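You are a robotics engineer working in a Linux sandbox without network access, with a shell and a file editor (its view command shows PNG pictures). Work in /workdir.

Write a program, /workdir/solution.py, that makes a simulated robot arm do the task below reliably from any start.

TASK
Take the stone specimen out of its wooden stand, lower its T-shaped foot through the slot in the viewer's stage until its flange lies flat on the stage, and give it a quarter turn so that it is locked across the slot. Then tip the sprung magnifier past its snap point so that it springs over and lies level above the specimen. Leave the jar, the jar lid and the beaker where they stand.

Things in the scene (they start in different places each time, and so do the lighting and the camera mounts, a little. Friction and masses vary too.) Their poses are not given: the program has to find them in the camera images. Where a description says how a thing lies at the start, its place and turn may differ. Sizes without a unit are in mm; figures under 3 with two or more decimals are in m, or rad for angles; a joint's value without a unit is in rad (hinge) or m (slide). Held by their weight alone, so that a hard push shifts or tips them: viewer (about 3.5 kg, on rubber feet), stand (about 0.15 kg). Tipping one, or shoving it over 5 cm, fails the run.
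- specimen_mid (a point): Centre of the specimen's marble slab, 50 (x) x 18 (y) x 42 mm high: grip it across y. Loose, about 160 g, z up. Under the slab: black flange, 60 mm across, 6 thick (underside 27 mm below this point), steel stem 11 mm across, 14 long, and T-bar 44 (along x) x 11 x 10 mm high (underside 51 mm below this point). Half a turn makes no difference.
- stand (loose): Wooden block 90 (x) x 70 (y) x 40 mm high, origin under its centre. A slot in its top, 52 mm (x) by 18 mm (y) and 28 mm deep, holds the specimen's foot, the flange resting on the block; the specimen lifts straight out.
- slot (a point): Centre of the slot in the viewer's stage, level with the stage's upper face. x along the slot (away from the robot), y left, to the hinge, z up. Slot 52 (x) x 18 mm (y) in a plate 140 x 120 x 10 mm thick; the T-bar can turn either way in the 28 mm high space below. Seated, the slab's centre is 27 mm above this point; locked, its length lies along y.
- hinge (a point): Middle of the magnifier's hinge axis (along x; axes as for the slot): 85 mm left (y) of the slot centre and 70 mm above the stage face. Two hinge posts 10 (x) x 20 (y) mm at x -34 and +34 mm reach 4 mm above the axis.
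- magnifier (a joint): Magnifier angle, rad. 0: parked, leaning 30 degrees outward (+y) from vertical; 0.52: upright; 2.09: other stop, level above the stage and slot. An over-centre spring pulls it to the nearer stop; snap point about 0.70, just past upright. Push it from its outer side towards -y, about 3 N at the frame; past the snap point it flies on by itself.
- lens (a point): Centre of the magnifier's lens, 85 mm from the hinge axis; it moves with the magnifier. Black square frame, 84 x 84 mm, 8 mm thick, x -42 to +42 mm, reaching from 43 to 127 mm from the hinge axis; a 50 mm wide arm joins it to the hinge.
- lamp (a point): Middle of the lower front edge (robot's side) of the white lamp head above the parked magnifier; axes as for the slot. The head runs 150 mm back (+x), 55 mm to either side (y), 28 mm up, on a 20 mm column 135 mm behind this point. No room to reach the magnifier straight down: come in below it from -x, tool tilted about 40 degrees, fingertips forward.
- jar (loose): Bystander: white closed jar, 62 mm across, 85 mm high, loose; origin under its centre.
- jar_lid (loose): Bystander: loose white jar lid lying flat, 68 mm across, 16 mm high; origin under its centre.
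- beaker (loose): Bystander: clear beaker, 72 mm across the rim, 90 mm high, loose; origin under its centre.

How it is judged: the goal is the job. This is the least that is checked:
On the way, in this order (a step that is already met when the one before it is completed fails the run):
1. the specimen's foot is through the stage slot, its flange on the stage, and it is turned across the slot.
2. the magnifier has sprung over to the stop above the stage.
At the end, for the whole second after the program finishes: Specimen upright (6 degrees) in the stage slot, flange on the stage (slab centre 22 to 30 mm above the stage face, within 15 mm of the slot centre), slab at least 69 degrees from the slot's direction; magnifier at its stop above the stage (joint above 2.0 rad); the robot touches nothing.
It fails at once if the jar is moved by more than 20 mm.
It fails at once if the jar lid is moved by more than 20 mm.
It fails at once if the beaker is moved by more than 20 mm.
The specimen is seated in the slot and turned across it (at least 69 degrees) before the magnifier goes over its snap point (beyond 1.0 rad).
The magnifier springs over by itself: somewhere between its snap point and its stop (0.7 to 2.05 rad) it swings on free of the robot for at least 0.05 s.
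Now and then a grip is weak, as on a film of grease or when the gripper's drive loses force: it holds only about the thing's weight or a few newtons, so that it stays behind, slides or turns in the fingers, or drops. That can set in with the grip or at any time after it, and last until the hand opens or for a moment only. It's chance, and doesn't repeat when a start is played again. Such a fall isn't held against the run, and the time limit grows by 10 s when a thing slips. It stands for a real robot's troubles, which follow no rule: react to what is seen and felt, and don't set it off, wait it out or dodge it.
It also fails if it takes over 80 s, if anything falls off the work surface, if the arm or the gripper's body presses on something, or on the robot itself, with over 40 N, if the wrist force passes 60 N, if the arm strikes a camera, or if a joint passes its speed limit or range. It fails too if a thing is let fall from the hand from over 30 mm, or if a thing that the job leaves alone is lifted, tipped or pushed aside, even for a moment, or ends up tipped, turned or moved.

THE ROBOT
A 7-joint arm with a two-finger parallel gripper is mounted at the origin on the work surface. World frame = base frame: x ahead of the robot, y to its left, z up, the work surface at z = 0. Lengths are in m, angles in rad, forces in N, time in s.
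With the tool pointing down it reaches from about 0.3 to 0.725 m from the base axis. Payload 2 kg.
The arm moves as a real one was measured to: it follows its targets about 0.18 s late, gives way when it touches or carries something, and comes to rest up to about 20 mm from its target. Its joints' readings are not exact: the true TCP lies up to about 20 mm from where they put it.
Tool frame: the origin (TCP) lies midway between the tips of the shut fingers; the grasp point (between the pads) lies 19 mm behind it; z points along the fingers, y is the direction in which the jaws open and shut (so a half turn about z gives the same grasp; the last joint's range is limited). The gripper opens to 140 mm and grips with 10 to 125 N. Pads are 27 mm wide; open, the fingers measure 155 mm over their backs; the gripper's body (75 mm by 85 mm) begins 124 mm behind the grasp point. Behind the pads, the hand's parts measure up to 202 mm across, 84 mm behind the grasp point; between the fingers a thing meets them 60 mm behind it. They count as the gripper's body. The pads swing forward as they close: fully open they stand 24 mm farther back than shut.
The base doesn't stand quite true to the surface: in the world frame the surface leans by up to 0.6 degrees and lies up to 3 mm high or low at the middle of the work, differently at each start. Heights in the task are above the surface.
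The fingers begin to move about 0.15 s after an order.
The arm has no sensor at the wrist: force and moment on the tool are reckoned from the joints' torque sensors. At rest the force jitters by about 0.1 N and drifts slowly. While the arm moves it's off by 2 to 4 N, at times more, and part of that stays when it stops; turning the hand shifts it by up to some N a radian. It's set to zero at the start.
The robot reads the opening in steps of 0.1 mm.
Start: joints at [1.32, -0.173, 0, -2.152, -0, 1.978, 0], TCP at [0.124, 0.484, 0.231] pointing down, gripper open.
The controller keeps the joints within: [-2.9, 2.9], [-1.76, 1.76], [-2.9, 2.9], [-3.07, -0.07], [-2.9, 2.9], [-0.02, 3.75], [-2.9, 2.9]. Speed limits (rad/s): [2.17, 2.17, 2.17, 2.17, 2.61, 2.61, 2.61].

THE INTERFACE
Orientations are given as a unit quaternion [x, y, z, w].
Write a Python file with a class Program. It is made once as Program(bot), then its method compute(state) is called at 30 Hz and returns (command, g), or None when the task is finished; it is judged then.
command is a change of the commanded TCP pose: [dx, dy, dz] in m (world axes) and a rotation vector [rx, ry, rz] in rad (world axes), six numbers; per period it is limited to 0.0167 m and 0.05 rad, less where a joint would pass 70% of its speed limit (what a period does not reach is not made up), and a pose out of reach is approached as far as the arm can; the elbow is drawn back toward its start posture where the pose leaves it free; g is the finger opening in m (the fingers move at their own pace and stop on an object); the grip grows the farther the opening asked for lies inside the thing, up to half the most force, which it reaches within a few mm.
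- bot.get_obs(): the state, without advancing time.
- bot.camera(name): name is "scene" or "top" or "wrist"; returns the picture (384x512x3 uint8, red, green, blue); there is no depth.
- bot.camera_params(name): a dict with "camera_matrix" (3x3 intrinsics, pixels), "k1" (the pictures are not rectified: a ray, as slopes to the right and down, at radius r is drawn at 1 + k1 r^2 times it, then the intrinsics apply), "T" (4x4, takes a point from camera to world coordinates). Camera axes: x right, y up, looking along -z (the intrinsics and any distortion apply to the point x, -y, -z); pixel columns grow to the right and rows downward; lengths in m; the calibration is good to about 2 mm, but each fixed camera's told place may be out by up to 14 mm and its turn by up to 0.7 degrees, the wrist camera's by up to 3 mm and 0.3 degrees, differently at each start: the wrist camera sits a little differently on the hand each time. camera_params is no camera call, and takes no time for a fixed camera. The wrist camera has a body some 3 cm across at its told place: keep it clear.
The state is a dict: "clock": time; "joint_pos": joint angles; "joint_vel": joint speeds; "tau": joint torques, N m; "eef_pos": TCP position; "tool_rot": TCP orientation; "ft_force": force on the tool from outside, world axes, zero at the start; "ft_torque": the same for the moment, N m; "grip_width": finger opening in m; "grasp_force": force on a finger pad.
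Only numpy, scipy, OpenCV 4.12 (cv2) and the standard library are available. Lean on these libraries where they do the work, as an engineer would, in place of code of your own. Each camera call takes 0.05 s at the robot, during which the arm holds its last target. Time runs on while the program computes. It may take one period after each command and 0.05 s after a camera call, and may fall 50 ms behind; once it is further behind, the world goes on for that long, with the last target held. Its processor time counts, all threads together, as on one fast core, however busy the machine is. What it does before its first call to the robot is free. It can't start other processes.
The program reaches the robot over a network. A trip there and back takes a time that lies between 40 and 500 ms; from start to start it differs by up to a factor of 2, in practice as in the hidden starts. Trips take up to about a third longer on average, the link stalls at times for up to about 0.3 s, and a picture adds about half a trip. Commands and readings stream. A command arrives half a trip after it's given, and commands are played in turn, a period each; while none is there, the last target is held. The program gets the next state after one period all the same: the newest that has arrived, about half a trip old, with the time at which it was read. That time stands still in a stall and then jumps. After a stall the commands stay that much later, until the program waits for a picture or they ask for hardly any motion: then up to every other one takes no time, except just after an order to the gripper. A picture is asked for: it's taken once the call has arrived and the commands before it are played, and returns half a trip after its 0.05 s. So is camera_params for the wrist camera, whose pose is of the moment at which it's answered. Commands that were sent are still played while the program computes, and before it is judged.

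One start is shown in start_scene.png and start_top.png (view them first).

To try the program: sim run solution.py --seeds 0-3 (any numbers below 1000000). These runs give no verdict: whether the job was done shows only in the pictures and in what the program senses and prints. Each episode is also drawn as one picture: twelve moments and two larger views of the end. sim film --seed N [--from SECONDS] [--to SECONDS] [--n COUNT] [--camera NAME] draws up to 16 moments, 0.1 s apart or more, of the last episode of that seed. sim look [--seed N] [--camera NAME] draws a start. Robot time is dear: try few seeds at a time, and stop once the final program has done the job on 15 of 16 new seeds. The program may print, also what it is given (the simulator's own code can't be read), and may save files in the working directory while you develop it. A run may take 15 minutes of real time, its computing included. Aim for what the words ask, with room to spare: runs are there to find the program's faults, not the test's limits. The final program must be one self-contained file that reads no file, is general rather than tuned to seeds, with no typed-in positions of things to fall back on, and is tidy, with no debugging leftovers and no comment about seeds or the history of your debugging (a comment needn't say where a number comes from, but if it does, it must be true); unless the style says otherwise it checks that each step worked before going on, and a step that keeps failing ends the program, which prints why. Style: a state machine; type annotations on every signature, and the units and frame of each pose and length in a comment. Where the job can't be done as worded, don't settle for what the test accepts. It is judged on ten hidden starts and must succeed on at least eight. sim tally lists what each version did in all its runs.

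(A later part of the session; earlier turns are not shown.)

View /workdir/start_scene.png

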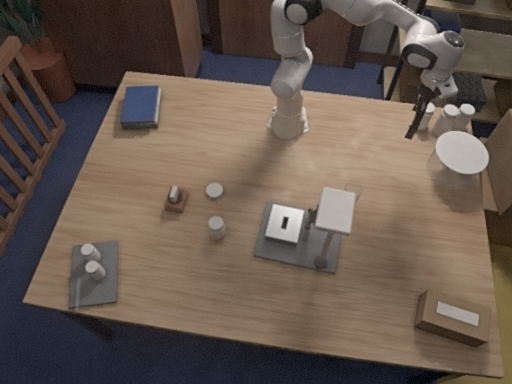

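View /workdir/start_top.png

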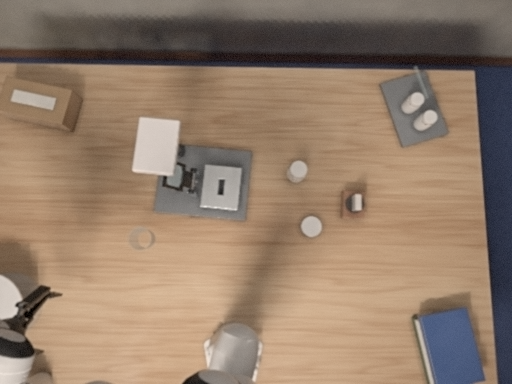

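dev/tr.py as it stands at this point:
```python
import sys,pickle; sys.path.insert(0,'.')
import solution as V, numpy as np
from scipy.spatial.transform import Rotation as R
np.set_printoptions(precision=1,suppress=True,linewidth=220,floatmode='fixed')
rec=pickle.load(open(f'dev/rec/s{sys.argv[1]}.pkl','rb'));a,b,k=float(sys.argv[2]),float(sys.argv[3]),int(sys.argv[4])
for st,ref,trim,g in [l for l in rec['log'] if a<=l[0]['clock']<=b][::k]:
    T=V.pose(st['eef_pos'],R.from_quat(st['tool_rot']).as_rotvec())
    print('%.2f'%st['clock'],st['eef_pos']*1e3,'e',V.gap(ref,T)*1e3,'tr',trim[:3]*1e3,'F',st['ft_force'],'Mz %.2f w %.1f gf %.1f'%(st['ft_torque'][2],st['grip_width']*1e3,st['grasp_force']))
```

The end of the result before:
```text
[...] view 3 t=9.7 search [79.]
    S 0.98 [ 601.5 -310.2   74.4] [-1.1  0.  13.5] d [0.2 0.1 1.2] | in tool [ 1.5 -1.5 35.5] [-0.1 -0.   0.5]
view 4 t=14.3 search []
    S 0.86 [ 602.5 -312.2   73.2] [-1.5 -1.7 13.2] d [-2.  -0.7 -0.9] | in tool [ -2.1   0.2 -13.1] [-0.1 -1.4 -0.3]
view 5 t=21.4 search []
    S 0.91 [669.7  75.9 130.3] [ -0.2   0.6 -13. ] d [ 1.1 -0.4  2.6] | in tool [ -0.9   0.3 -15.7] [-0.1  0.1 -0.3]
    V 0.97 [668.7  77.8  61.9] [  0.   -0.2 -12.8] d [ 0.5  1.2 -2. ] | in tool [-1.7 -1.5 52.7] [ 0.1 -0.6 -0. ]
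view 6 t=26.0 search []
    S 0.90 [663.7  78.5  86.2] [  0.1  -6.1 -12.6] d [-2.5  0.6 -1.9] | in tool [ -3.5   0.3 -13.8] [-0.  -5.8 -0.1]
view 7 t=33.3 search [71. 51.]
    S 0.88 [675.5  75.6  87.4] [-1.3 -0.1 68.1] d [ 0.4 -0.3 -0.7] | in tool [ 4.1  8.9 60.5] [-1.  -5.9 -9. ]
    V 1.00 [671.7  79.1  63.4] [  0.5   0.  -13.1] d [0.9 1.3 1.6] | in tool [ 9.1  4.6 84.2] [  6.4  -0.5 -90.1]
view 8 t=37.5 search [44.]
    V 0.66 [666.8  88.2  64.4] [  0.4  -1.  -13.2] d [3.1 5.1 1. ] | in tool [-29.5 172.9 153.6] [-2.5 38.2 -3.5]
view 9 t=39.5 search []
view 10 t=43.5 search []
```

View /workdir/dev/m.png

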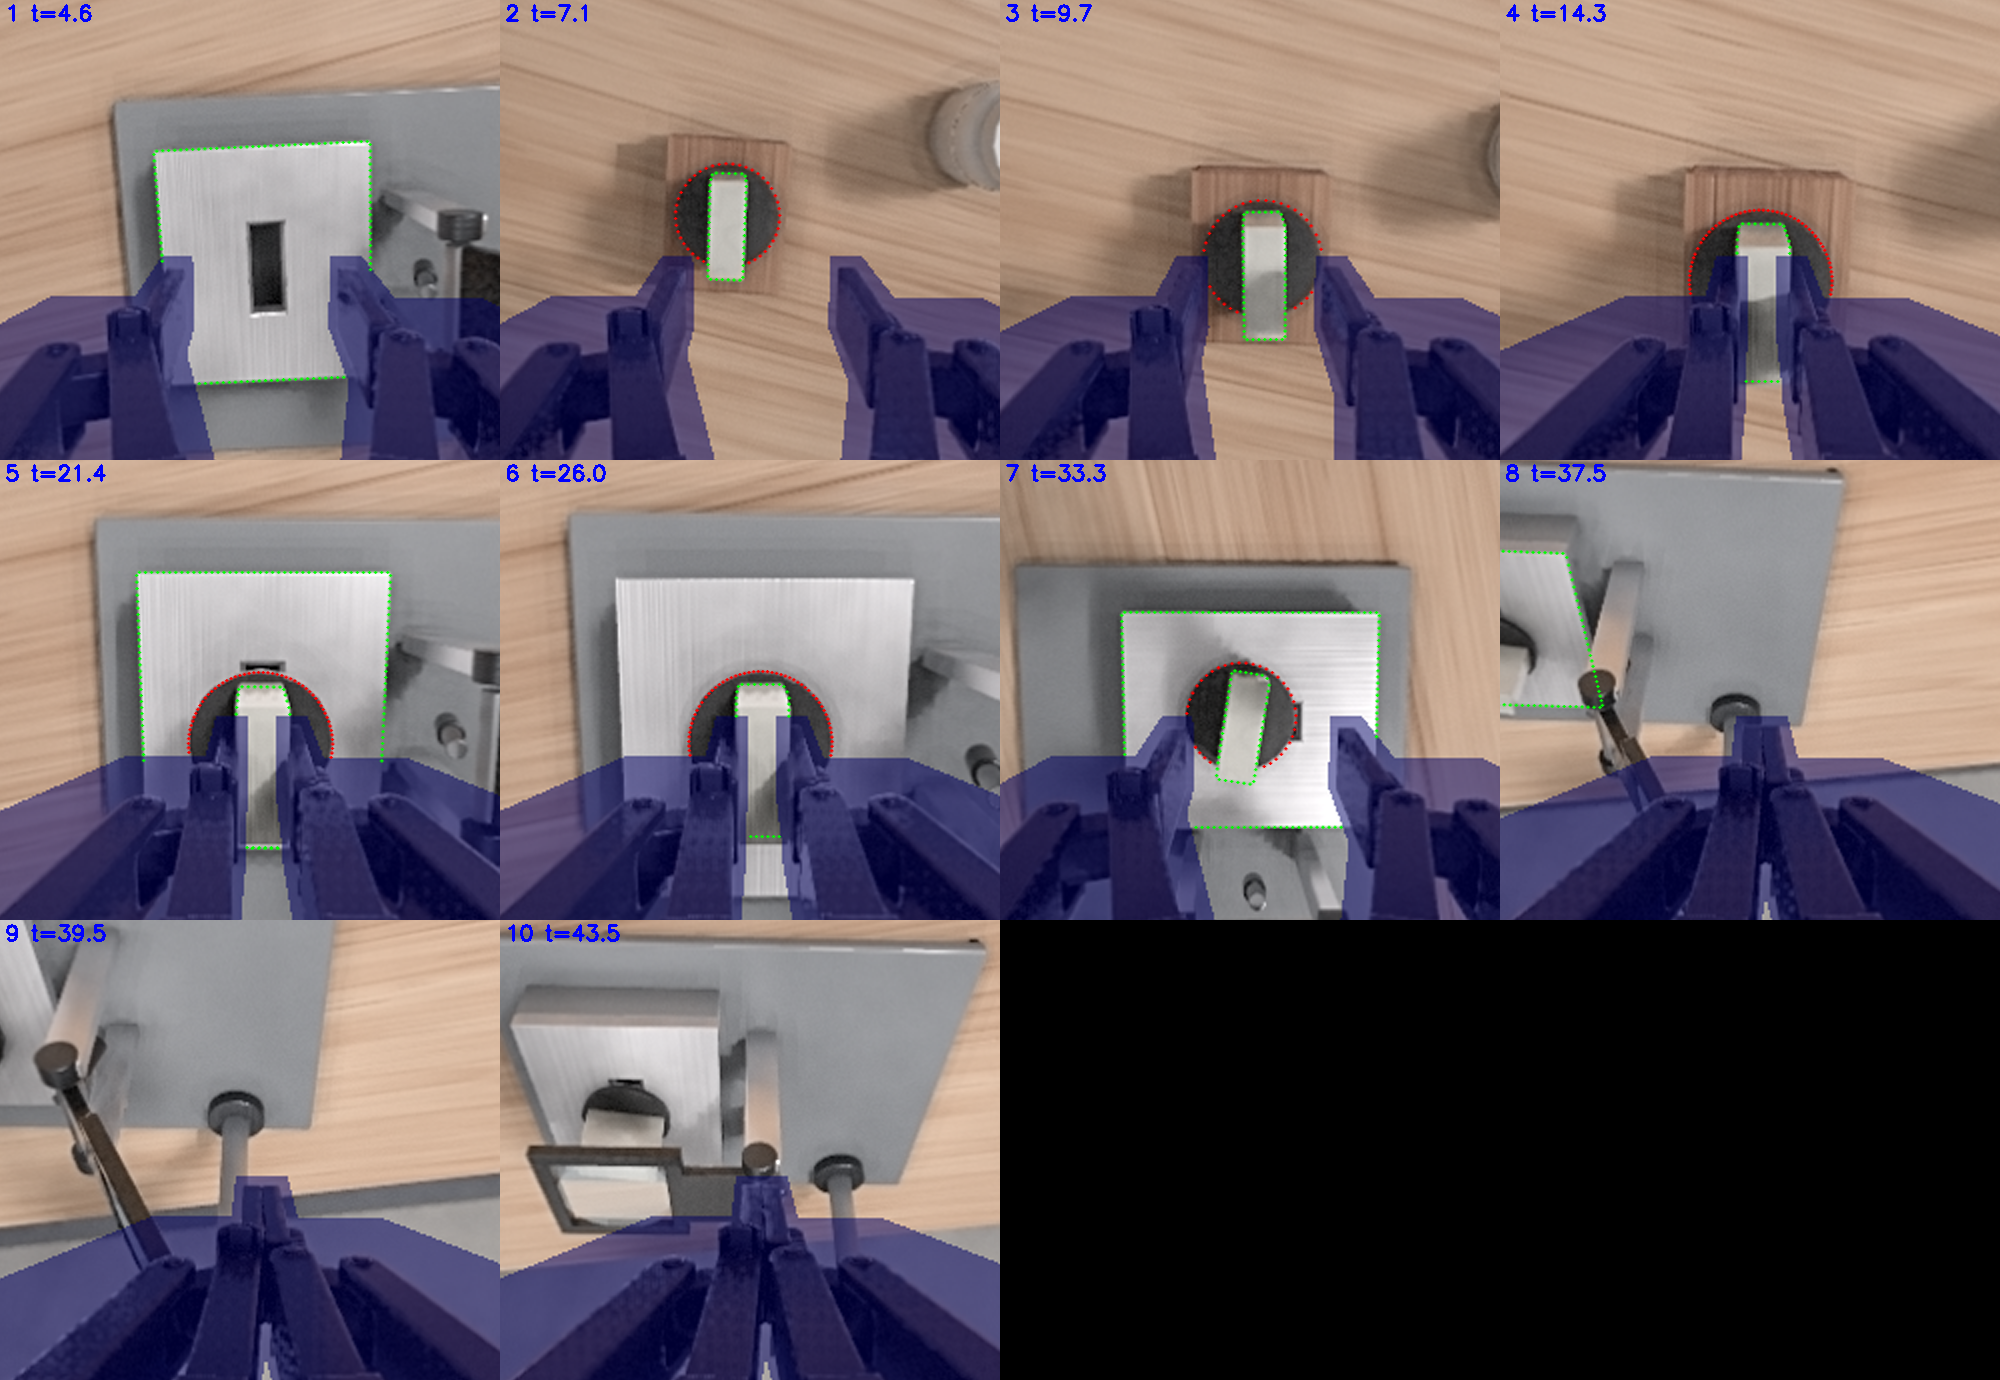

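```bash
cd /workdir; python3 dev/tr.py 0 9.5 32 5; python3 dev/tr.py 0 39 43 4
```

View /workdir/pics/film_3_0.png

```text
9.74 [ 600.3 -311.4  109.9] e [-1.1  0.7  0.9  0.7 -0.8 -0.7] tr [-3.7  0.5  6.1] F [ 1.8 -3.5 -0.4] Mz -0.10 w 48.0 gf 0.0
9.88 [ 600.2 -311.4  109.8] e [-1.2  0.5  8.0  0.8 -0.5 -1.9] tr [-3.3  0.2  5.9] F [ 1.9 -3.7 -0.3] Mz -0.10 w 48.0 gf 0.0
10.07 [ 600.3 -311.3  109.3] e [-1.1  0.2 17.4  0.5 -0.9 -3.4] tr [-3.0  0.0  5.7] F [ 1.9 -3.5  0.2] Mz -0.09 w 48.0 gf 0.0
10.24 [ 599.6 -310.6  104.2] e [-1.9  0.5 22.4 -0.1 -2.5 -3.9] tr [-2.8 -0.2  5.3] F [ 2.7 -2.9  0.2] Mz -0.13 w 48.0 gf 0.0
10.41 [ 597.7 -309.3   96.9] e [-3.8  1.4 25.1 -0.2 -2.5 -4.2] tr [-2.8 -0.2  5.3] F [ 2.3 -2.3  0.6] Mz -0.12 w 48.0 gf 0.0
10.57 [ 596.9 -308.5   87.6] e [-4.7  2.0 22.9 -0.4 -2.6 -3.9] tr [-2.8 -0.2  5.3] F [ 1.9 -1.8  0.4] Mz -0.10 w 48.0 gf 0.0
10.74 [ 596.7 -308.1   77.1] e [-4.9  2.4 16.7 -0.7 -2.4 -2.4] tr [-1.3 -0.9  3.0] F [ 2.2 -1.7  0.7] Mz -0.11 w 48.0 gf 0.0
10.90 [ 596.6 -307.9   69.2] e [-5.0  2.6  8.8 -0.5 -1.0 -1.1] tr [ 0.2 -1.7  1.1] F [ 1.8 -1.4  0.9] Mz -0.09 w 48.0 gf 0.0
11.07 [ 597.1 -308.2   63.2] e [-4.5  2.4  2.8 -0.4 -0.4 -0.4] tr [ 1.5 -2.5 -0.1] F [ 1.7 -1.8 -1.1] Mz -0.08 w 48.0 gf 0.0
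11.24 [ 597.1 -308.2   60.3] e [-4.5  2.3 -0.2  0.1  0.5  0.2] tr [ 2.9 -3.2 -0.4] F [ 1.0 -2.5 -1.6] Mz -0.04 w 48.0 gf 0.0
11.39 [ 597.1 -308.2   59.3] e [-4.4  2.3 -1.1  0.4  0.6  0.6] tr [ 4.2 -3.8 -0.1] F [ 0.5 -2.3 -1.5] Mz -0.02 w 48.0 gf 0.0
11.57 [ 597.2 -308.2   59.0] e [-4.4  2.3 -1.4  0.6  0.5  0.9] tr [ 5.5 -4.5  0.3] F [ 0.7 -2.2 -1.7] Mz -0.03 w 48.0 gf 0.0
11.72 [ 597.4 -308.3   59.1] e [-4.2  2.3 -1.3  0.6  0.3  0.9] tr [ 6.8 -5.2  0.7] F [ 0.9 -2.2 -1.7] Mz -0.04 w 48.0 gf 0.0
11.90 [ 598.7 -308.9   59.6] e [-2.9  1.6 -0.9 -0.4 -1.5  0.8] tr [ 7.9 -5.8  1.0] F [ 1.8 -2.3 -2.2] Mz -0.09 w 48.0 gf 0.0
12.07 [ 600.4 -309.8   59.9] e [-1.1  0.7 -0.5 -1.5 -3.6  0.6] tr [ 8.4 -6.1  1.2] F [ 2.0 -2.4 -2.5] Mz -0.09 w 48.0 gf 0.0
12.22 [ 601.9 -310.6   60.0] e [ 0.4 -0.0 -0.4 -2.5 -5.1  0.5] tr [ 8.5 -6.2  1.3] F [ 1.7 -2.0 -2.3] Mz -0.09 w 48.0 gf 0.0
12.39 [ 603.3 -311.3   60.0] e [ 1.7 -0.8 -0.4 -3.3 -6.4  0.3] tr [ 8.1 -6.0  1.4] F [ 0.9 -1.5 -1.4] Mz -0.04 w 48.0 gf 0.0
12.57 [ 604.1 -311.7   59.9] e [ 2.5 -1.2 -0.5 -3.7 -7.2  0.2] tr [ 7.4 -5.7  1.6] F [ 1.7 -1.3 -1.5] Mz -0.08 w 48.0 gf 0.0
12.74 [ 604.5 -311.9   59.9] e [ 2.9 -1.4 -0.6 -3.8 -7.5  0.2] tr [ 6.5 -5.3  1.8] F [ 1.8 -1.1 -1.4] Mz -0.09 w 48.0 gf 0.0
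12.91 [ 604.5 -312.0   59.9] e [ 2.9 -1.4 -0.6 -3.8 -7.6  0.1] tr [ 5.7 -4.8  1.9] F [ 1.9 -1.1 -1.5] Mz -0.10 w 48.0 gf 0.0
13.07 [ 604.5 -311.9   59.8] e [ 2.9 -1.4 -0.6 -3.8 -7.6  0.2] tr [ 4.8 -4.4  2.1] F [ 2.0 -1.1 -1.5] Mz -0.10 w 48.0 gf 0.0
13.23 [ 604.5 -311.9   59.8] e [ 2.9 -1.4 -0.6 -3.7 -7.6  0.2] tr [ 3.9 -4.0  2.3] F [ 2.0 -1.1 -1.4] Mz -0.10 w 48.0 gf 0.0
13.41 [ 604.5 -311.9   59.8] e [ 2.9 -1.4 -0.6 -3.7 -7.6  0.2] tr [ 3.0 -3.6  2.5] F [ 1.8 -1.2 -1.4] Mz -0.09 w 48.0 gf 0.0
13.57 [ 604.5 -311.9   59.8] e [ 2.9 -1.4 -0.6 -3.7 -7.6  0.2] tr [ 2.1 -3.2  2.6] F [ 1.7 -1.1 -1.4] Mz -0.09 w 48.0 gf 0.0
13.73 [ 604.5 -311.9   59.8] e [ 2.9 -1.4 -0.6 -3.7 -7.6  0.2] tr [ 1.2 -2.7  2.8] F [ 1.9 -1.1 -1.3] Mz -0.09 w 48.0 gf 0.0
13.90 [ 604.8 -312.0   60.6] e [ 3.2 -1.4  0.2 -4.1 -7.5  0.5] tr [ 0.3 -2.3  2.9] F [ 1.0  0.1 -1.0] Mz -0.07 w 16.1 gf 62.4
14.07 [ 604.6 -311.8   60.1] e [ 3.1 -1.3 -0.4 -3.5 -6.5  0.3] tr [-0.6 -1.9  3.0] F [ 1.3 -0.3 -0.9] Mz -0.07 w 16.1 gf 62.5
14.44 [ 604.6 -311.8   60.1] e [ 3.0 -1.3 -5.2 -3.0 -6.6  0.1] tr [-1.5 -1.5  3.1] F [ 1.7 -0.3 -0.3] Mz -0.06 w 16.1 gf 62.7
14.61 [ 604.5 -311.7   60.1] e [  2.9  -1.2 -13.6  -2.7  -6.2   0.1] tr [-2.4 -1.2  3.2] F [ 2.1 -0.7 -1.0] Mz -0.08 w 16.1 gf 62.6
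14.78 [ 602.4 -310.9   60.7] e [  0.8  -0.4 -21.5   0.8   1.2  -0.1] tr [-3.0 -0.9  4.3] F [ 2.0 -0.5 -3.3] Mz -0.11 w 16.1 gf 62.6
14.94 [ 602.4 -310.8   64.7] e [  0.9  -0.3 -25.9   3.1   5.6   0.0] tr [-3.2 -0.8  7.0] F [ 2.6 -1.4 -3.6] Mz -0.13 w 16.1 gf 62.6
15.09 [ 603.0 -311.3   72.2] e [  1.5  -0.8 -23.2   3.6   6.8  -0.1] tr [-3.6 -0.6 10.0] F [ 1.4 -1.9 -2.1] Mz -0.06 w 16.1 gf 62.6
15.28 [ 603.5 -311.6   84.9] e [  1.9  -1.0 -12.5   3.1   5.1  -0.2] tr [-4.1 -0.4 12.8] F [ 1.9 -2.8 -2.2] Mz -0.09 w 16.1 gf 62.6
15.44 [ 603.6 -311.5   94.1] e [  2.0  -1.0 -18.7   1.7   1.5  -0.2] tr [-4.7 -0.1 14.0] F [ 1.4 -3.0 -3.3] Mz -0.07 w 16.1 gf 62.5
15.60 [ 602.9 -311.2   99.4] e [  1.4  -0.7 -38.6   1.3   1.0   0.1] tr [-4.8  0.0 14.1] F [ 2.0 -3.4 -4.0] Mz -0.10 w 16.1 gf 62.5
15.76 [ 601.7 -310.5  111.5] e [  0.2   0.0 -42.0   2.7   4.3   0.4] tr [-4.8  0.0 14.1] F [ 3.5 -1.1 -4.7] Mz -0.17 w 16.1 gf 62.5
15.94 [ 601.8 -310.2  139.1] e [  0.3   0.3 -16.4   3.1   3.5   0.2] tr [-4.8  0.0 14.1] F [ 2.5 -0.1 -2.8] Mz -0.12 w 16.1 gf 62.5
16.11 [ 602.1 -310.2  158.8] e [-0.6 -6.5  3.3  0.9 -2.1  7.9] tr [-4.9 -0.1 13.6] F [ 1.6 -1.5 -1.2] Mz -0.08 w 16.1 gf 62.5
16.27 [ 602.0 -309.9  162.2] e [ -5.8 -34.6   6.8  -0.9  -4.4  40.9] tr [-5.0 -0.1 12.6] F [ 1.7 -2.1 -3.0] Mz -0.09 w 16.1 gf 62.5
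16.40 [ 603.0 -306.5  162.0] e [-12.9 -77.4   6.6  -1.1  -5.4  87.1] tr [-5.0 -0.1 12.6] F [ 0.2 -3.6 -2.6] Mz -0.04 w 16.1 gf 62.5
16.61 [ 612.6 -279.9  159.3] e [-11.8 -99.5   3.9   4.0  -5.4 104.4] tr [-5.0 -0.1 12.6] F [ 2.1 -1.7 -2.7] Mz -0.11 w 16.1 gf 62.5
16.77 [ 622.0 -242.3  157.1] e [ -11.0 -110.7    1.7    6.3   -1.4  123.3] tr [-5.0 -0.1 12.6] F [ 2.8 -4.4 -3.9] Mz -0.16 w 16.1 gf 62.5
16.94 [ 631.3 -192.7  157.6] e [ -10.2 -109.8    2.1    7.7    0.9  127.9] tr [-5.0 -0.1 12.6] F [ 2.4 -4.5 -3.9] Mz -0.13 w 16.1 gf 62.5
17.11 [ 639.7 -139.7  159.0] e [ -10.4 -105.6    3.6    7.2    0.6  130.4] tr [-5.0 -0.1 12.6] F [ 2.2 -3.3 -1.3] Mz -0.13 w 16.1 gf 62.5
17.27 [647.2 -89.3 159.6] e [ -11.4 -103.8    4.2    6.4   -1.7  131.2] tr [-5.0 -0.1 12.6] F [ 4.1 -4.8 -2.4] Mz -0.23 w 16.1 gf 62.5
17.44 [652.1 -40.3 159.8] e [-13.7 -95.9   4.4   6.0  -3.6 122.1] tr [-5.0 -0.1 12.6] F [ 1.3 -6.0 -2.5] Mz -0.11 w 16.1 gf 62.5
17.61 [653.3   8.3 160.6] e [-15.9 -66.2   5.1   6.2  -2.3  87.8] tr [-5.0 -0.1 12.6] F [ 0.9 -3.0 -4.2] Mz -0.09 w 16.1 gf 62.5
17.77 [656.1  52.3 162.8] e [-13.4 -24.2   7.4   6.5  -0.6  42.4] tr [-5.0 -0.1 12.6] F [ 1.3 -1.5 -2.5] Mz -0.11 w 16.1 gf 62.5
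17.93 [659.8  77.2 162.8] e [-9.7  0.6 14.0  6.7  0.1 17.7] tr [-3.9 -0.3 11.7] F [ 3.0 -2.7 -2.4] Mz -0.22 w 16.1 gf 62.5
18.11 [663.0  83.2 161.0] e [-6.6  6.6 28.0  7.3  1.5  7.5] tr [-1.5 -2.1  9.8] F [ 3.5 -3.5 -1.0] Mz -0.23 w 16.1 gf 62.5
18.27 [663.3  79.4 157.4] e [-6.3  2.8 39.5  5.1  6.0  2.2] tr [-1.5 -2.1  9.8] F [ 3.0 -4.1 -1.5] Mz -0.20 w 16.1 gf 62.5
18.38 [661.9  77.3 151.3] e [-7.7  0.8 37.6  3.6 14.9 -0.5] tr [-1.5 -2.1  9.8] F [ 2.4 -4.8 -0.9] Mz -0.17 w 16.1 gf 62.5
18.60 [661.8  75.2 130.2] e [-7.7 -1.4 16.5  2.3 31.0 -4.2] tr [-0.1 -1.9  8.0] F [ 2.7 -4.5 -2.3] Mz -0.17 w 16.1 gf 62.5
18.77 [663.3  75.3 118.7] e [-6.3 -1.3  5.0  1.5 34.7 -4.3] tr [ 1.9 -1.5  5.6] F [ 1.6 -3.2 -3.8] Mz -0.10 w 16.1 gf 62.5
18.94 [664.6  75.5 117.4] e [-5.0 -1.0  3.7  0.0 31.8 -3.7] tr [ 3.6 -1.1  4.4] F [ 2.4 -4.3 -2.9] Mz -0.16 w 16.1 gf 62.5
19.09 [667.4  76.0 117.6] e [-2.1 -0.5  3.9 -0.7 23.4 -3.0] tr [ 4.6 -0.9  3.3] F [ 2.9 -4.8 -2.8] Mz -0.20 w 16.1 gf 62.5
19.26 [669.8  76.4 116.5] e [ 0.3 -0.1  2.7 -1.5 15.0 -2.2] tr [ 4.7 -0.8  2.3] F [ 2.5 -3.3 -2.7] Mz -0.17 w 16.1 gf 62.5
19.43 [671.7  76.7 114.5] e [ 2.2  0.2  0.8 -2.2  7.5 -1.7] tr [ 4.3 -0.9  1.9] F [ 1.7 -3.9 -3.3] Mz -0.14 w 16.1 gf 62.5
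19.61 [673.1  76.8 112.1] e [ 3.5  0.3 -1.6 -3.0  1.2 -1.4] tr [ 3.4 -1.0  2.1] F [ 3.2 -2.5 -2.2] Mz -0.18 w 16.1 gf 62.5
19.77 [673.6  76.6 110.3] e [ 4.1  0.1 -3.4 -3.8 -2.2 -1.3] tr [ 2.2 -1.0  2.9] F [ 2.7 -2.7 -1.2] Mz -0.17 w 16.1 gf 62.5
19.94 [673.7  76.3 109.1] e [ 4.2 -0.2 -4.6 -4.8 -3.5 -1.4] tr [ 0.9 -1.0  4.1] F [ 2.6 -2.8 -1.3] Mz -0.16 w 16.1 gf 62.5
20.10 [673.6  76.0 108.7] e [ 4.1 -0.6 -5.0 -5.7 -3.5 -1.6] tr [-0.3 -0.9  5.6] F [ 2.7 -2.3 -1.1] Mz -0.16 w 16.1 gf 62.5
20.27 [673.6  75.6 108.8] e [ 4.1 -0.9 -4.9 -6.6 -3.7 -1.8] tr [-1.5 -0.6  7.1] F [ 2.8 -2.6 -1.6] Mz -0.16 w 16.1 gf 62.5
20.43 [673.5  75.3 109.7] e [ 3.9 -1.2 -4.0 -7.2 -4.6 -2.0] tr [-2.7 -0.3  8.5] F [ 3.3 -3.2 -1.8] Mz -0.20 w 16.1 gf 62.5
20.61 [673.1  75.0 111.3] e [ 3.5 -1.5 -2.4 -7.8 -6.1 -2.1] tr [-3.8  0.1  9.4] F [ 3.9 -3.0 -2.3] Mz -0.23 w 16.1 gf 62.5
20.77 [672.5  74.8 112.9] e [ 3.0 -1.8 -0.9 -8.3 -7.4 -2.1] tr [-4.8  0.6  9.8] F [ 3.8 -2.8 -2.2] Mz -0.22 w 16.1 gf 62.5
20.94 [671.9  74.6 114.1] e [ 2.4 -1.9  0.4 -8.6 -8.2 -2.2] tr [-5.6  1.2  9.8] F [ 3.2 -3.1 -2.8] Mz -0.20 w 16.1 gf 62.5
21.11 [671.3  74.9 114.7] e [ 1.7 -1.6  1.0 -7.2 -8.0 -3.3] tr [-6.1  1.7  9.6] F [ 3.1 -3.3 -2.3] Mz -0.20 w 16.1 gf 62.5
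21.55 [670.3  76.1 114.4] e [ 0.8 -0.8  3.9 -1.6  0.0 -6.1] tr [-6.4  1.8  9.4] F [ 2.9 -2.5 -1.8] Mz -0.18 w 16.1 gf 62.5
21.72 [670.0  76.2 114.1] e [ 0.4 -1.4  8.7  0.1 10.6 -5.5] tr [-6.6  1.9  9.2] F [ 3.1 -2.7 -1.8] Mz -0.18 w 16.1 gf 62.5
21.89 [667.7  76.6 111.2] e [-2.0 -1.3  8.0 -0.2 18.8 -4.2] tr [-6.3  2.0  8.8] F [ 3.3 -3.3 -1.0] Mz -0.21 w 16.1 gf 62.5
22.06 [667.1  77.7 106.0] e [-2.5 -0.2  2.8 -0.1 14.2 -2.2] tr [-5.6  2.1  8.3] F [ 1.9 -2.8 -1.0] Mz -0.14 w 16.1 gf 62.5
22.15 [666.7  78.2 103.6] e [-2.9  0.3  0.4 -0.1 12.7 -1.4] tr [-4.8  2.0  8.1] F [ 2.2 -3.0 -1.8] Mz -0.16 w 16.1 gf 62.5
22.39 [667.0  78.2 102.1] e [-2.7  0.2 -1.1 -0.3  9.0 -1.2] tr [-3.9  2.0  8.1] F [ 2.1 -2.7 -1.9] Mz -0.15 w 16.1 gf 62.5
22.56 [667.1  77.9 102.7] e [-2.5  0.0 -0.5 -0.4  7.6 -1.5] tr [-3.2  1.9  8.4] F [ 2.4 -3.0 -2.1] Mz -0.17 w 16.1 gf 62.5
22.73 [667.8  77.9 102.9] e [-1.8 -0.1 -0.3 -0.3  4.2 -1.6] tr [-2.5  1.9  8.5] F [ 2.3 -3.3 -2.9] Mz -0.16 w 16.1 gf 62.5
22.88 [668.5  77.8 102.7] e [-1.1 -0.1 -0.5 -0.5  1.4 -1.7] tr [-2.1  2.0  8.6] F [ 2.4 -2.3 -2.4] Mz -0.15 w 16.1 gf 62.5
23.05 [669.2  77.7 102.8] e [-0.4 -0.2 -0.4 -0.6 -1.0 -1.8] tr [-1.9  2.0  8.7] F [ 2.1 -3.5 -2.0] Mz -0.17 w 16.1 gf 62.5
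23.23 [669.8  77.7 103.0] e [ 0.2 -0.3 -0.1 -0.8 -2.9 -1.8] tr [-1.9  2.1  8.8] F [ 1.8 -3.2 -2.1] Mz -0.14 w 16.1 gf 62.5
23.38 [670.0  77.6 103.1] e [ 0.4 -0.3  2.2 -1.2 -3.4 -1.8] tr [-2.0  2.2  8.8] F [ 1.8 -3.2 -2.3] Mz -0.15 w 16.1 gf 62.5
23.56 [670.0  77.6 103.1] e [ 0.4 -0.3  5.5 -1.3 -3.4 -1.9] tr [-2.1  2.3  8.8] F [ 1.9 -3.2 -2.2] Mz -0.15 w 16.1 gf 62.5
23.73 [669.8  77.6 102.8] e [ 0.1 -0.3  8.6 -1.1 -3.0 -2.2] tr [-2.2  2.3  8.4] F [ 1.8 -3.7 -2.0] Mz -0.16 w 16.1 gf 62.5
23.89 [668.9  77.7 101.0] e [-0.7 -0.2 10.1 -0.8 -2.3 -2.5] tr [-2.1  2.4  7.3] F [ 2.2 -3.8 -2.7] Mz -0.18 w 16.1 gf 62.5
24.06 [667.7  77.6  98.4] e [-1.9 -0.3 10.8 -0.6 -1.6 -2.7] tr [-1.7  2.5  5.9] F [ 2.7 -3.8 -3.8] Mz -0.20 w 16.1 gf 62.5
24.06 [667.7  77.6  98.4] e [-1.9 -0.3 14.1 -0.6 -1.6 -2.7] tr [-1.1  2.6  3.8] F [ 2.7 -3.8 -3.8] Mz -0.20 w 16.1 gf 62.5
24.39 [666.7  77.3  93.4] e [-3.0 -0.6 12.5 -0.2 -3.8 -3.3] tr [-0.4  2.7  1.6] F [ 4.0 -5.0 -1.8] Mz -0.27 w 16.1 gf 62.6
24.50 [666.6  77.1  92.8] e [-3.1 -0.8 15.2 -0.2 -4.3 -3.5] tr [ 0.5  2.9 -0.8] F [ 3.2 -4.9 -1.7] Mz -0.22 w 16.1 gf 62.6
24.72 [666.6  77.1  89.0] e [-3.1 -0.8 14.8 -0.1 -4.8 -3.5] tr [ 1.4  3.2 -3.5] F [ 1.6 -3.9 -1.1] Mz -0.14 w 16.1 gf 62.6
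24.88 [666.7  77.3  83.2] e [-3.0 -0.6 12.4 -0.1 -3.4 -3.5] tr [ 2.3  3.4 -5.7] F [ 1.2 -3.6 -1.7] Mz -0.11 w 16.1 gf 62.6
25.06 [666.8  77.6  76.1] e [-2.9 -0.3  8.6  0.1 -0.5 -3.3] tr [ 3.2  3.5 -6.9] F [ 2.0 -4.5 -2.1] Mz -0.17 w 16.1 gf 62.6
25.22 [667.1  78.0  72.6] e [-2.6  0.1  0.0  0.5  0.2 -3.0] tr [ 4.0  3.5 -7.3] F [ 0.4 -3.5  2.5] Mz -0.17 w 16.1 gf 63.2
25.38 [667.1  78.1  72.5] e [-2.6  0.2 -0.1  0.5  0.2 -2.6] tr [ 4.8  3.5 -7.3] F [ 0.4 -3.8  3.0] Mz -0.18 w 16.1 gf 63.1
26.06 [667.2  78.1  72.4] e [-2.5  0.2 -0.2  0.3  0.1 -0.7] tr [ 5.6  3.4 -7.3] F [-0.4 -4.0  5.7] Mz -0.18 w 16.1 gf 63.5
26.22 [667.2  78.1  72.4] e [ -2.5   0.1  -0.2   1.4  -1.5 -26.7] tr [ 6.3  3.4 -7.3] F [-0.5 -4.0  5.6] Mz -0.19 w 16.1 gf 63.5
26.39 [667.2  78.0  72.4] e [  -2.4   -0.0   -0.1    5.1   -7.0 -110.4] tr [ 6.6  3.4 -7.3] F [-0.1 -4.3  4.4] Mz -0.18 w 16.1 gf 63.3
26.55 [667.3  77.9  72.5] e [  -2.3   -0.3   -0.1   11.1  -15.6 -219.6] tr [ 6.6  3.4 -7.3] F [-0.2 -5.0  3.6] Mz -0.17 w 16.1 gf 63.2
26.73 [668.4  78.1  72.5] e [  -1.1   -0.4   -0.1   18.5  -25.2 -282.1] tr [ 6.6  3.4 -7.3] F [-0.4 -5.3  3.3] Mz -0.16 w 16.1 gf 63.2
26.89 [670.8  78.9  72.4] e [   1.4    0.3   -0.1   25.7  -35.4 -302.5] tr [ 6.6  3.4 -7.3] F [-0.7 -4.8  3.8] Mz -0.11 w 16.1 gf 63.2
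26.92 [671.3  79.1  72.4] e [   2.0    0.3   -0.1   32.9  -44.3 -431.7] tr [ 6.6  3.4 -7.3] F [-0.3 -4.9  3.7] Mz -0.13 w 16.1 gf 63.2
27.23 [675.4  80.9  72.3] e [   6.2    1.9   -0.2   34.9  -52.3 -363.4] tr [ 6.6  3.4 -7.3] F [ 0.7 -2.2  4.1] Mz -0.11 w 16.1 gf 63.2
27.38 [676.2  80.6  72.3] e [   7.1    1.4   -0.2   40.3  -58.9 -448.9] tr [ 6.6  3.4 -7.3] F [ 2.3 -3.2  3.5] Mz -0.17 w 16.1 gf 63.2
27.56 [678.0  80.5  72.4] e [   8.9    1.1   -0.1   43.2  -63.4 -460.8] tr [ 6.6  3.4 -7.3] F [ 1.0 -2.2  4.9] Mz -0.06 w 16.1 gf 63.2
27.73 [679.9  81.0  72.6] e [  10.9    1.4    0.0   46.5  -66.3 -464.4] tr [ 6.6  3.4 -7.3] F [ 0.6 -2.8  3.7] Mz 0.00 w 16.1 gf 63.2
27.88 [681.3  81.8  72.8] e [  12.3    2.1    0.2   49.0  -68.0 -462.0] tr [ 6.6  3.4 -7.3] F [ 0.3 -0.4  4.3] Mz -0.01 w 16.1 gf 63.2
28.05 [682.3  83.0  73.0] e [  13.4    3.1    0.4   47.6  -66.0 -399.2] tr [ 6.6  3.4 -7.3] F [ 1.2 -1.0  4.1] Mz -0.02 w 16.1 gf 63.2
28.22 [683.0  84.1  73.2] e [  14.2    4.2    0.7   41.8  -60.5 -274.6] tr [ 6.6  3.4 -7.3] F [ 0.3 -1.1  3.5] Mz 0.03 w 16.1 gf 63.2
28.38 [683.4  84.8  73.5] e [  14.5    4.9    0.9   34.2  -53.4 -139.2] tr [ 6.6  3.4 -7.3] F [ 2.2 -1.1  4.4] Mz -0.02 w 16.1 gf 63.2
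28.42 [683.4  84.8  73.5] e [  14.6    5.0    0.9   32.9  -52.0 -116.9] tr [ 4.2  2.2 -7.3] F [ 1.4 -0.6  4.3] Mz -0.01 w 16.1 gf 63.2
28.72 [683.5  84.8  73.6] e [ 14.7   5.0   1.0  30.2 -44.6 -16.1] tr [ 1.2  0.7 -7.3] F [2.7 0.3 3.7] Mz -0.05 w 16.1 gf 63.2
28.87 [683.5  84.8  73.6] e [ 14.7   5.0   1.0  30.1 -44.0  -8.1] tr [-1.8 -0.8 -7.3] F [2.0 0.9 3.8] Mz -0.07 w 16.1 gf 63.2
29.06 [683.3  84.8  73.5] e [ 14.5   5.0   1.0  29.5 -42.8  -1.0] tr [-4.8 -2.3 -7.3] F [2.2 0.7 4.7] Mz -0.05 w 16.1 gf 63.3
29.23 [682.0  84.8  73.6] e [ 13.2   4.9   1.0  24.5 -38.5   5.9] tr [-7.8 -3.8 -7.3] F [ 1.4 -0.7  5.3] Mz -0.16 w 16.1 gf 63.3
29.37 [680.1  83.2  73.7] e [ 11.2   3.4   1.2  18.5 -32.0   6.3] tr [-10.8  -5.0  -7.3] F [ 1.4 -0.4  6.2] Mz -0.16 w 16.1 gf 63.3
29.56 [677.6  81.0  73.9] e [  8.8   1.1   1.4   9.9 -23.8   7.1] tr [-13.6  -5.5  -7.3] F [ 0.2 -0.5  6.3] Mz -0.20 w 16.1 gf 63.4
29.73 [676.3  79.6  74.1] e [  7.4  -0.2   1.5   4.0 -19.5   6.7] tr [-15.9  -5.6  -7.3] F [ 0.9 -1.2  5.3] Mz -0.29 w 16.1 gf 63.2
29.88 [676.1  79.5  74.1] e [  7.2  -0.3   1.5   3.1 -18.9   4.9] tr [-18.1  -5.5  -7.3] F [ 0.1 -1.1  5.4] Mz -0.22 w 16.1 gf 63.2
30.03 [675.8  79.5  74.1] e [  6.9  -0.4   1.5   2.4 -18.2   2.9] tr [-20.2  -5.4  -7.3] F [ 0.3 -1.6  5.2] Mz -0.17 w 16.1 gf 63.2
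30.15 [675.5  79.5  74.1] e [  6.6  -0.3   1.5   2.2 -17.2   1.2] tr [-22.2  -5.3  -7.3] F [ 0.7 -1.7  5.5] Mz -0.19 w 16.1 gf 63.2
30.39 [673.9  79.8  74.1] e [  5.0  -0.0   1.5   2.6 -12.4  -3.5] tr [-24.1  -5.2  -7.3] F [ 2.5 -1.6  4.7] Mz -0.27 w 16.1 gf 63.0
30.56 [672.8  80.1  74.1] e [ 3.9  0.2  1.6  2.9 -9.1 -6.5] tr [-25.4  -5.2  -7.3] F [ 3.3 -2.4  5.1] Mz -0.26 w 16.1 gf 63.0
30.73 [659.2  76.8  69.7] e [-9.7 -3.1 -2.8 -9.3 29.9 -4.9] tr [-25.0  -4.9  -7.3] F [-1.8 -0.6  0.1] Mz -0.20 w 42.6 gf 0.0
30.89 [652.6  75.0  67.5] e [-16.2  -4.8  -5.1 -18.1  48.2  -4.5] tr [-22.0  -3.6  -7.3] F [-0.8 -2.3  5.8] Mz -0.22 w 60.0 gf 1.9
31.05 [652.7  74.6  67.5] e [-16.2  -5.3  -5.4 -19.6  48.1  -3.3] tr [-19.0  -2.1  -6.7] F [ 0.2 -2.2  5.2] Mz -0.20 w 60.0 gf 1.7
31.23 [652.8  74.0  67.5] e [-16.1  -5.8 -16.1 -21.5  48.0  -1.6] tr [-16.0  -0.4  -5.2] F [ 1.1 -2.3  4.7] Mz -0.20 w 60.0 gf 1.6
31.38 [652.8  73.6  67.6] e [-16.0  -6.2 -40.0 -22.8  48.0  -0.1] tr [-14.8   0.3  -4.6] F [ 1.4 -2.0  4.3] Mz -0.20 w 60.0 gf 1.5
31.56 [653.0  73.3  67.7] e [-15.9  -6.6 -64.4 -23.7  47.8   1.6] tr [-14.8   0.3  -4.6] F [ 0.8 -2.0  2.7] Mz -0.21 w 60.0 gf 1.1
31.71 [653.6  73.0  68.2] e [-15.3  -6.9 -78.3 -24.1  46.9   4.5] tr [-14.8   0.3  -4.6] F [-1.1 -2.3 -1.3] Mz -0.14 w 60.0 gf 0.0
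31.82 [655.2  72.5  72.1] e [-13.6  -7.4 -75.5 -24.7  44.3   7.6] tr [-14.8   0.3  -4.6] F [-1.6 -2.8 -2.1] Mz -0.10 w 60.0 gf 0.0
39.02 [683.7 266.3 204.5] e [ 2.9  2.5 -0.6  1.4 -3.9 12.7] tr [3.9 0.4 6.7] F [ 2.0 -3.0  1.2] Mz -0.42 w 0.0 gf 0.0
39.15 [683.9 266.2 205.1] e [ 3.2  2.5  0.0 -2.9 -5.5 12.0] tr [ 3.2 -0.2  6.8] F [ 1.6 -1.8  1.1] Mz -0.25 w 0.0 gf 0.0
39.27 [684.2 265.8 205.4] e [ 3.4  2.1  0.3 -6.2 -6.7 11.3] tr [ 2.4 -0.6  6.8] F [ 1.4 -2.4  1.2] Mz -0.33 w 0.0 gf 0.0
39.62 [684.5 264.6 205.1] e [ 4.5  4.3  0.0 -9.8 -7.5  8.7] tr [ 1.5 -0.9  6.8] F [ 1.7 -1.7  1.7] Mz -0.23 w 0.0 gf 0.0
39.76 [684.3 264.6 205.0] e [ 6.2 11.9 -0.1 -9.2 -7.0  7.6] tr [ 0.6 -1.1  6.8] F [ 1.5 -1.7  2.1] Mz -0.24 w 0.0 gf 0.0
39.88 [684.6 263.3 204.7] e [ 8.2 18.5 -0.3 -8.2 -6.1  3.7] tr [-0.3 -1.3  6.9] F [ 1.4 -0.8  1.8] Mz -0.13 w 0.0 gf 0.0
40.02 [686.5 257.7 204.4] e [12.0 20.7 -0.6 -8.6 -5.7 -6.1] tr [-1.0 -1.6  6.9] F [ 2.1 -1.7  0.8] Mz -0.25 w 0.0 gf 0.0
40.16 [687.9 249.4 204.0] e [ 15.2  20.1  -0.9 -11.0  -5.1 -17.7] tr [-1.0 -1.6  6.9] F [ 1.6 -2.3  1.0] Mz -0.29 w -0.0 gf 0.1
40.28 [686.9 245.8 205.7] e [ 16.1  24.4   0.9  -8.5  -7.2 -19.7] tr [-1.0 -1.6  6.9] F [ 3.4 -0.7  2.6] Mz 0.13 w -0.0 gf 1.2
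40.42 [686.0 240.2 208.7] e [ 17.0  26.6   4.0  -4.5 -11.3 -22.4] tr [-1.0 -1.6  6.9] F [1.5 1.0 3.8] Mz 0.34 w -0.0 gf 1.5
40.56 [684.7 234.1 211.7] e [ 17.5  28.3   7.0  -1.4 -14.7 -22.2] tr [-1.0 -1.6  6.9] F [2.0 1.6 5.0] Mz 0.41 w -0.0 gf 1.5
40.69 [683.0 226.7 214.2] e [ 17.7  28.8   9.5  -0.4 -16.8 -22.7] tr [-1.0 -1.6  6.9] F [2.2 1.3 6.0] Mz 0.36 w -0.0 gf 1.3
40.83 [680.7 217.1 213.7] e [ 17.2  27.0   9.1  -2.3 -14.7 -26.2] tr [-1.0 -1.6  6.9] F [1.6 0.1 3.5] Mz 0.17 w -0.0 gf 1.0
40.96 [677.6 207.1 210.9] e [ 16.0  24.7   6.3  -4.3  -9.4 -30.5] tr [-1.0 -1.6  6.9] F [ 0.5 -1.3  3.7] Mz -0.04 w -0.0 gf 0.7
41.09 [674.4 198.1 207.7] e [ 14.6  23.6   3.2  -5.4  -3.8 -33.7] tr [-1.0 -1.6  6.9] F [ 1.9 -1.5  3.2] Mz -0.09 w -0.0 gf 0.6
41.23 [672.0 190.1 206.5] e [ 14.0  23.4   2.1  -5.5  -0.9 -35.6] tr [-1.0 -1.6  6.9] F [ 3.8 -2.0  1.8] Mz -0.19 w -0.0 gf 0.5
41.35 [670.1 182.3 206.3] e [ 13.6  21.9   1.9  -5.3   0.8 -37.5] tr [-1.0 -1.6  6.9] F [ 4.3 -1.8  1.2] Mz -0.16 w -0.0 gf 0.4
41.48 [668.0 173.9 205.6] e [ 11.7  14.4   1.2  -5.0   3.2 -39.8] tr [-2.7 -2.5  6.7] F [ 2.6 -2.1  1.7] Mz -0.22 w -0.0 gf 0.3
41.62 [665.3 164.9 204.2] e [  9.0   5.3  -0.2  -4.4   6.1 -41.5] tr [-4.9 -3.7  6.6] F [ 2.0 -2.1  1.0] Mz -0.23 w -0.0 gf 0.1
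41.76 [662.5 159.6 202.9] e [  6.2   0.0  -1.5  -5.5   8.2 -41.0] tr [-6.6 -4.0  6.9] F [ 1.5 -2.5  1.5] Mz -0.32 w -0.0 gf 0.0
41.89 [659.7 158.1 202.4] e [  3.4  -1.5  -2.1  -4.7   8.2 -35.8] tr [-7.7 -3.7  7.3] F [ 2.2 -2.8  1.4] Mz -0.37 w -0.0 gf 0.0
42.02 [657.3 157.9 202.5] e [  1.0  -1.7  -2.0  -3.5   6.8 -29.3] tr [-8.2 -3.3  7.8] F [ 2.1 -3.3  0.9] Mz -0.43 w -0.0 gf 0.0
42.14 [655.8 157.9 202.9] e [  0.5  -2.1  -1.5  -2.4   5.2 -23.6] tr [-8.2 -2.9  8.2] F [ 2.4 -3.9  0.4] Mz -0.51 w -0.0 gf 0.0
42.29 [654.6 158.2 203.6] e [  8.9  -6.0  -0.6  -1.1   3.0 -16.3] tr [-7.9 -2.6  8.5] F [ 2.3 -4.4  0.3] Mz -0.58 w -0.0 gf 0.0
42.42 [654.0 158.5 204.0] e [ 26.1 -13.5   0.1  -0.3   1.5 -10.5] tr [-7.7 -2.4  8.5] F [ 2.6 -4.5  0.7] Mz -0.58 w -0.0 gf 0.0
42.56 [650.7 159.6 203.6] e [ 41.3 -20.4   0.1  -1.8   1.4  -2.1] tr [-7.7 -2.4  8.5] F [ 2.7 -4.9  2.4] Mz -0.62 w -0.0 gf 0.0
42.69 [640.2 165.1 202.3] e [ 43.1 -20.3  -1.0  -6.3   5.0  13.2] tr [-7.7 -2.4  8.5] F [ 4.3 -4.7  0.5] Mz -0.62 w 0.0 gf 0.0
42.81 [626.0 175.4 201.7] e [ 31.2 -11.0  -1.6  -2.3   6.3  27.2] tr [-7.7 -2.4  8.5] F [ 2.1 -1.9  2.2] Mz -0.27 w -0.0 gf 0.0
42.96 [606.8 188.8 202.2] e [12.0  2.4 -1.1  7.2  5.1 41.3] tr [-7.7 -2.4  8.5] F [ 0.8 -3.9  1.1] Mz -0.55 w -0.0 gf 0.0
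```

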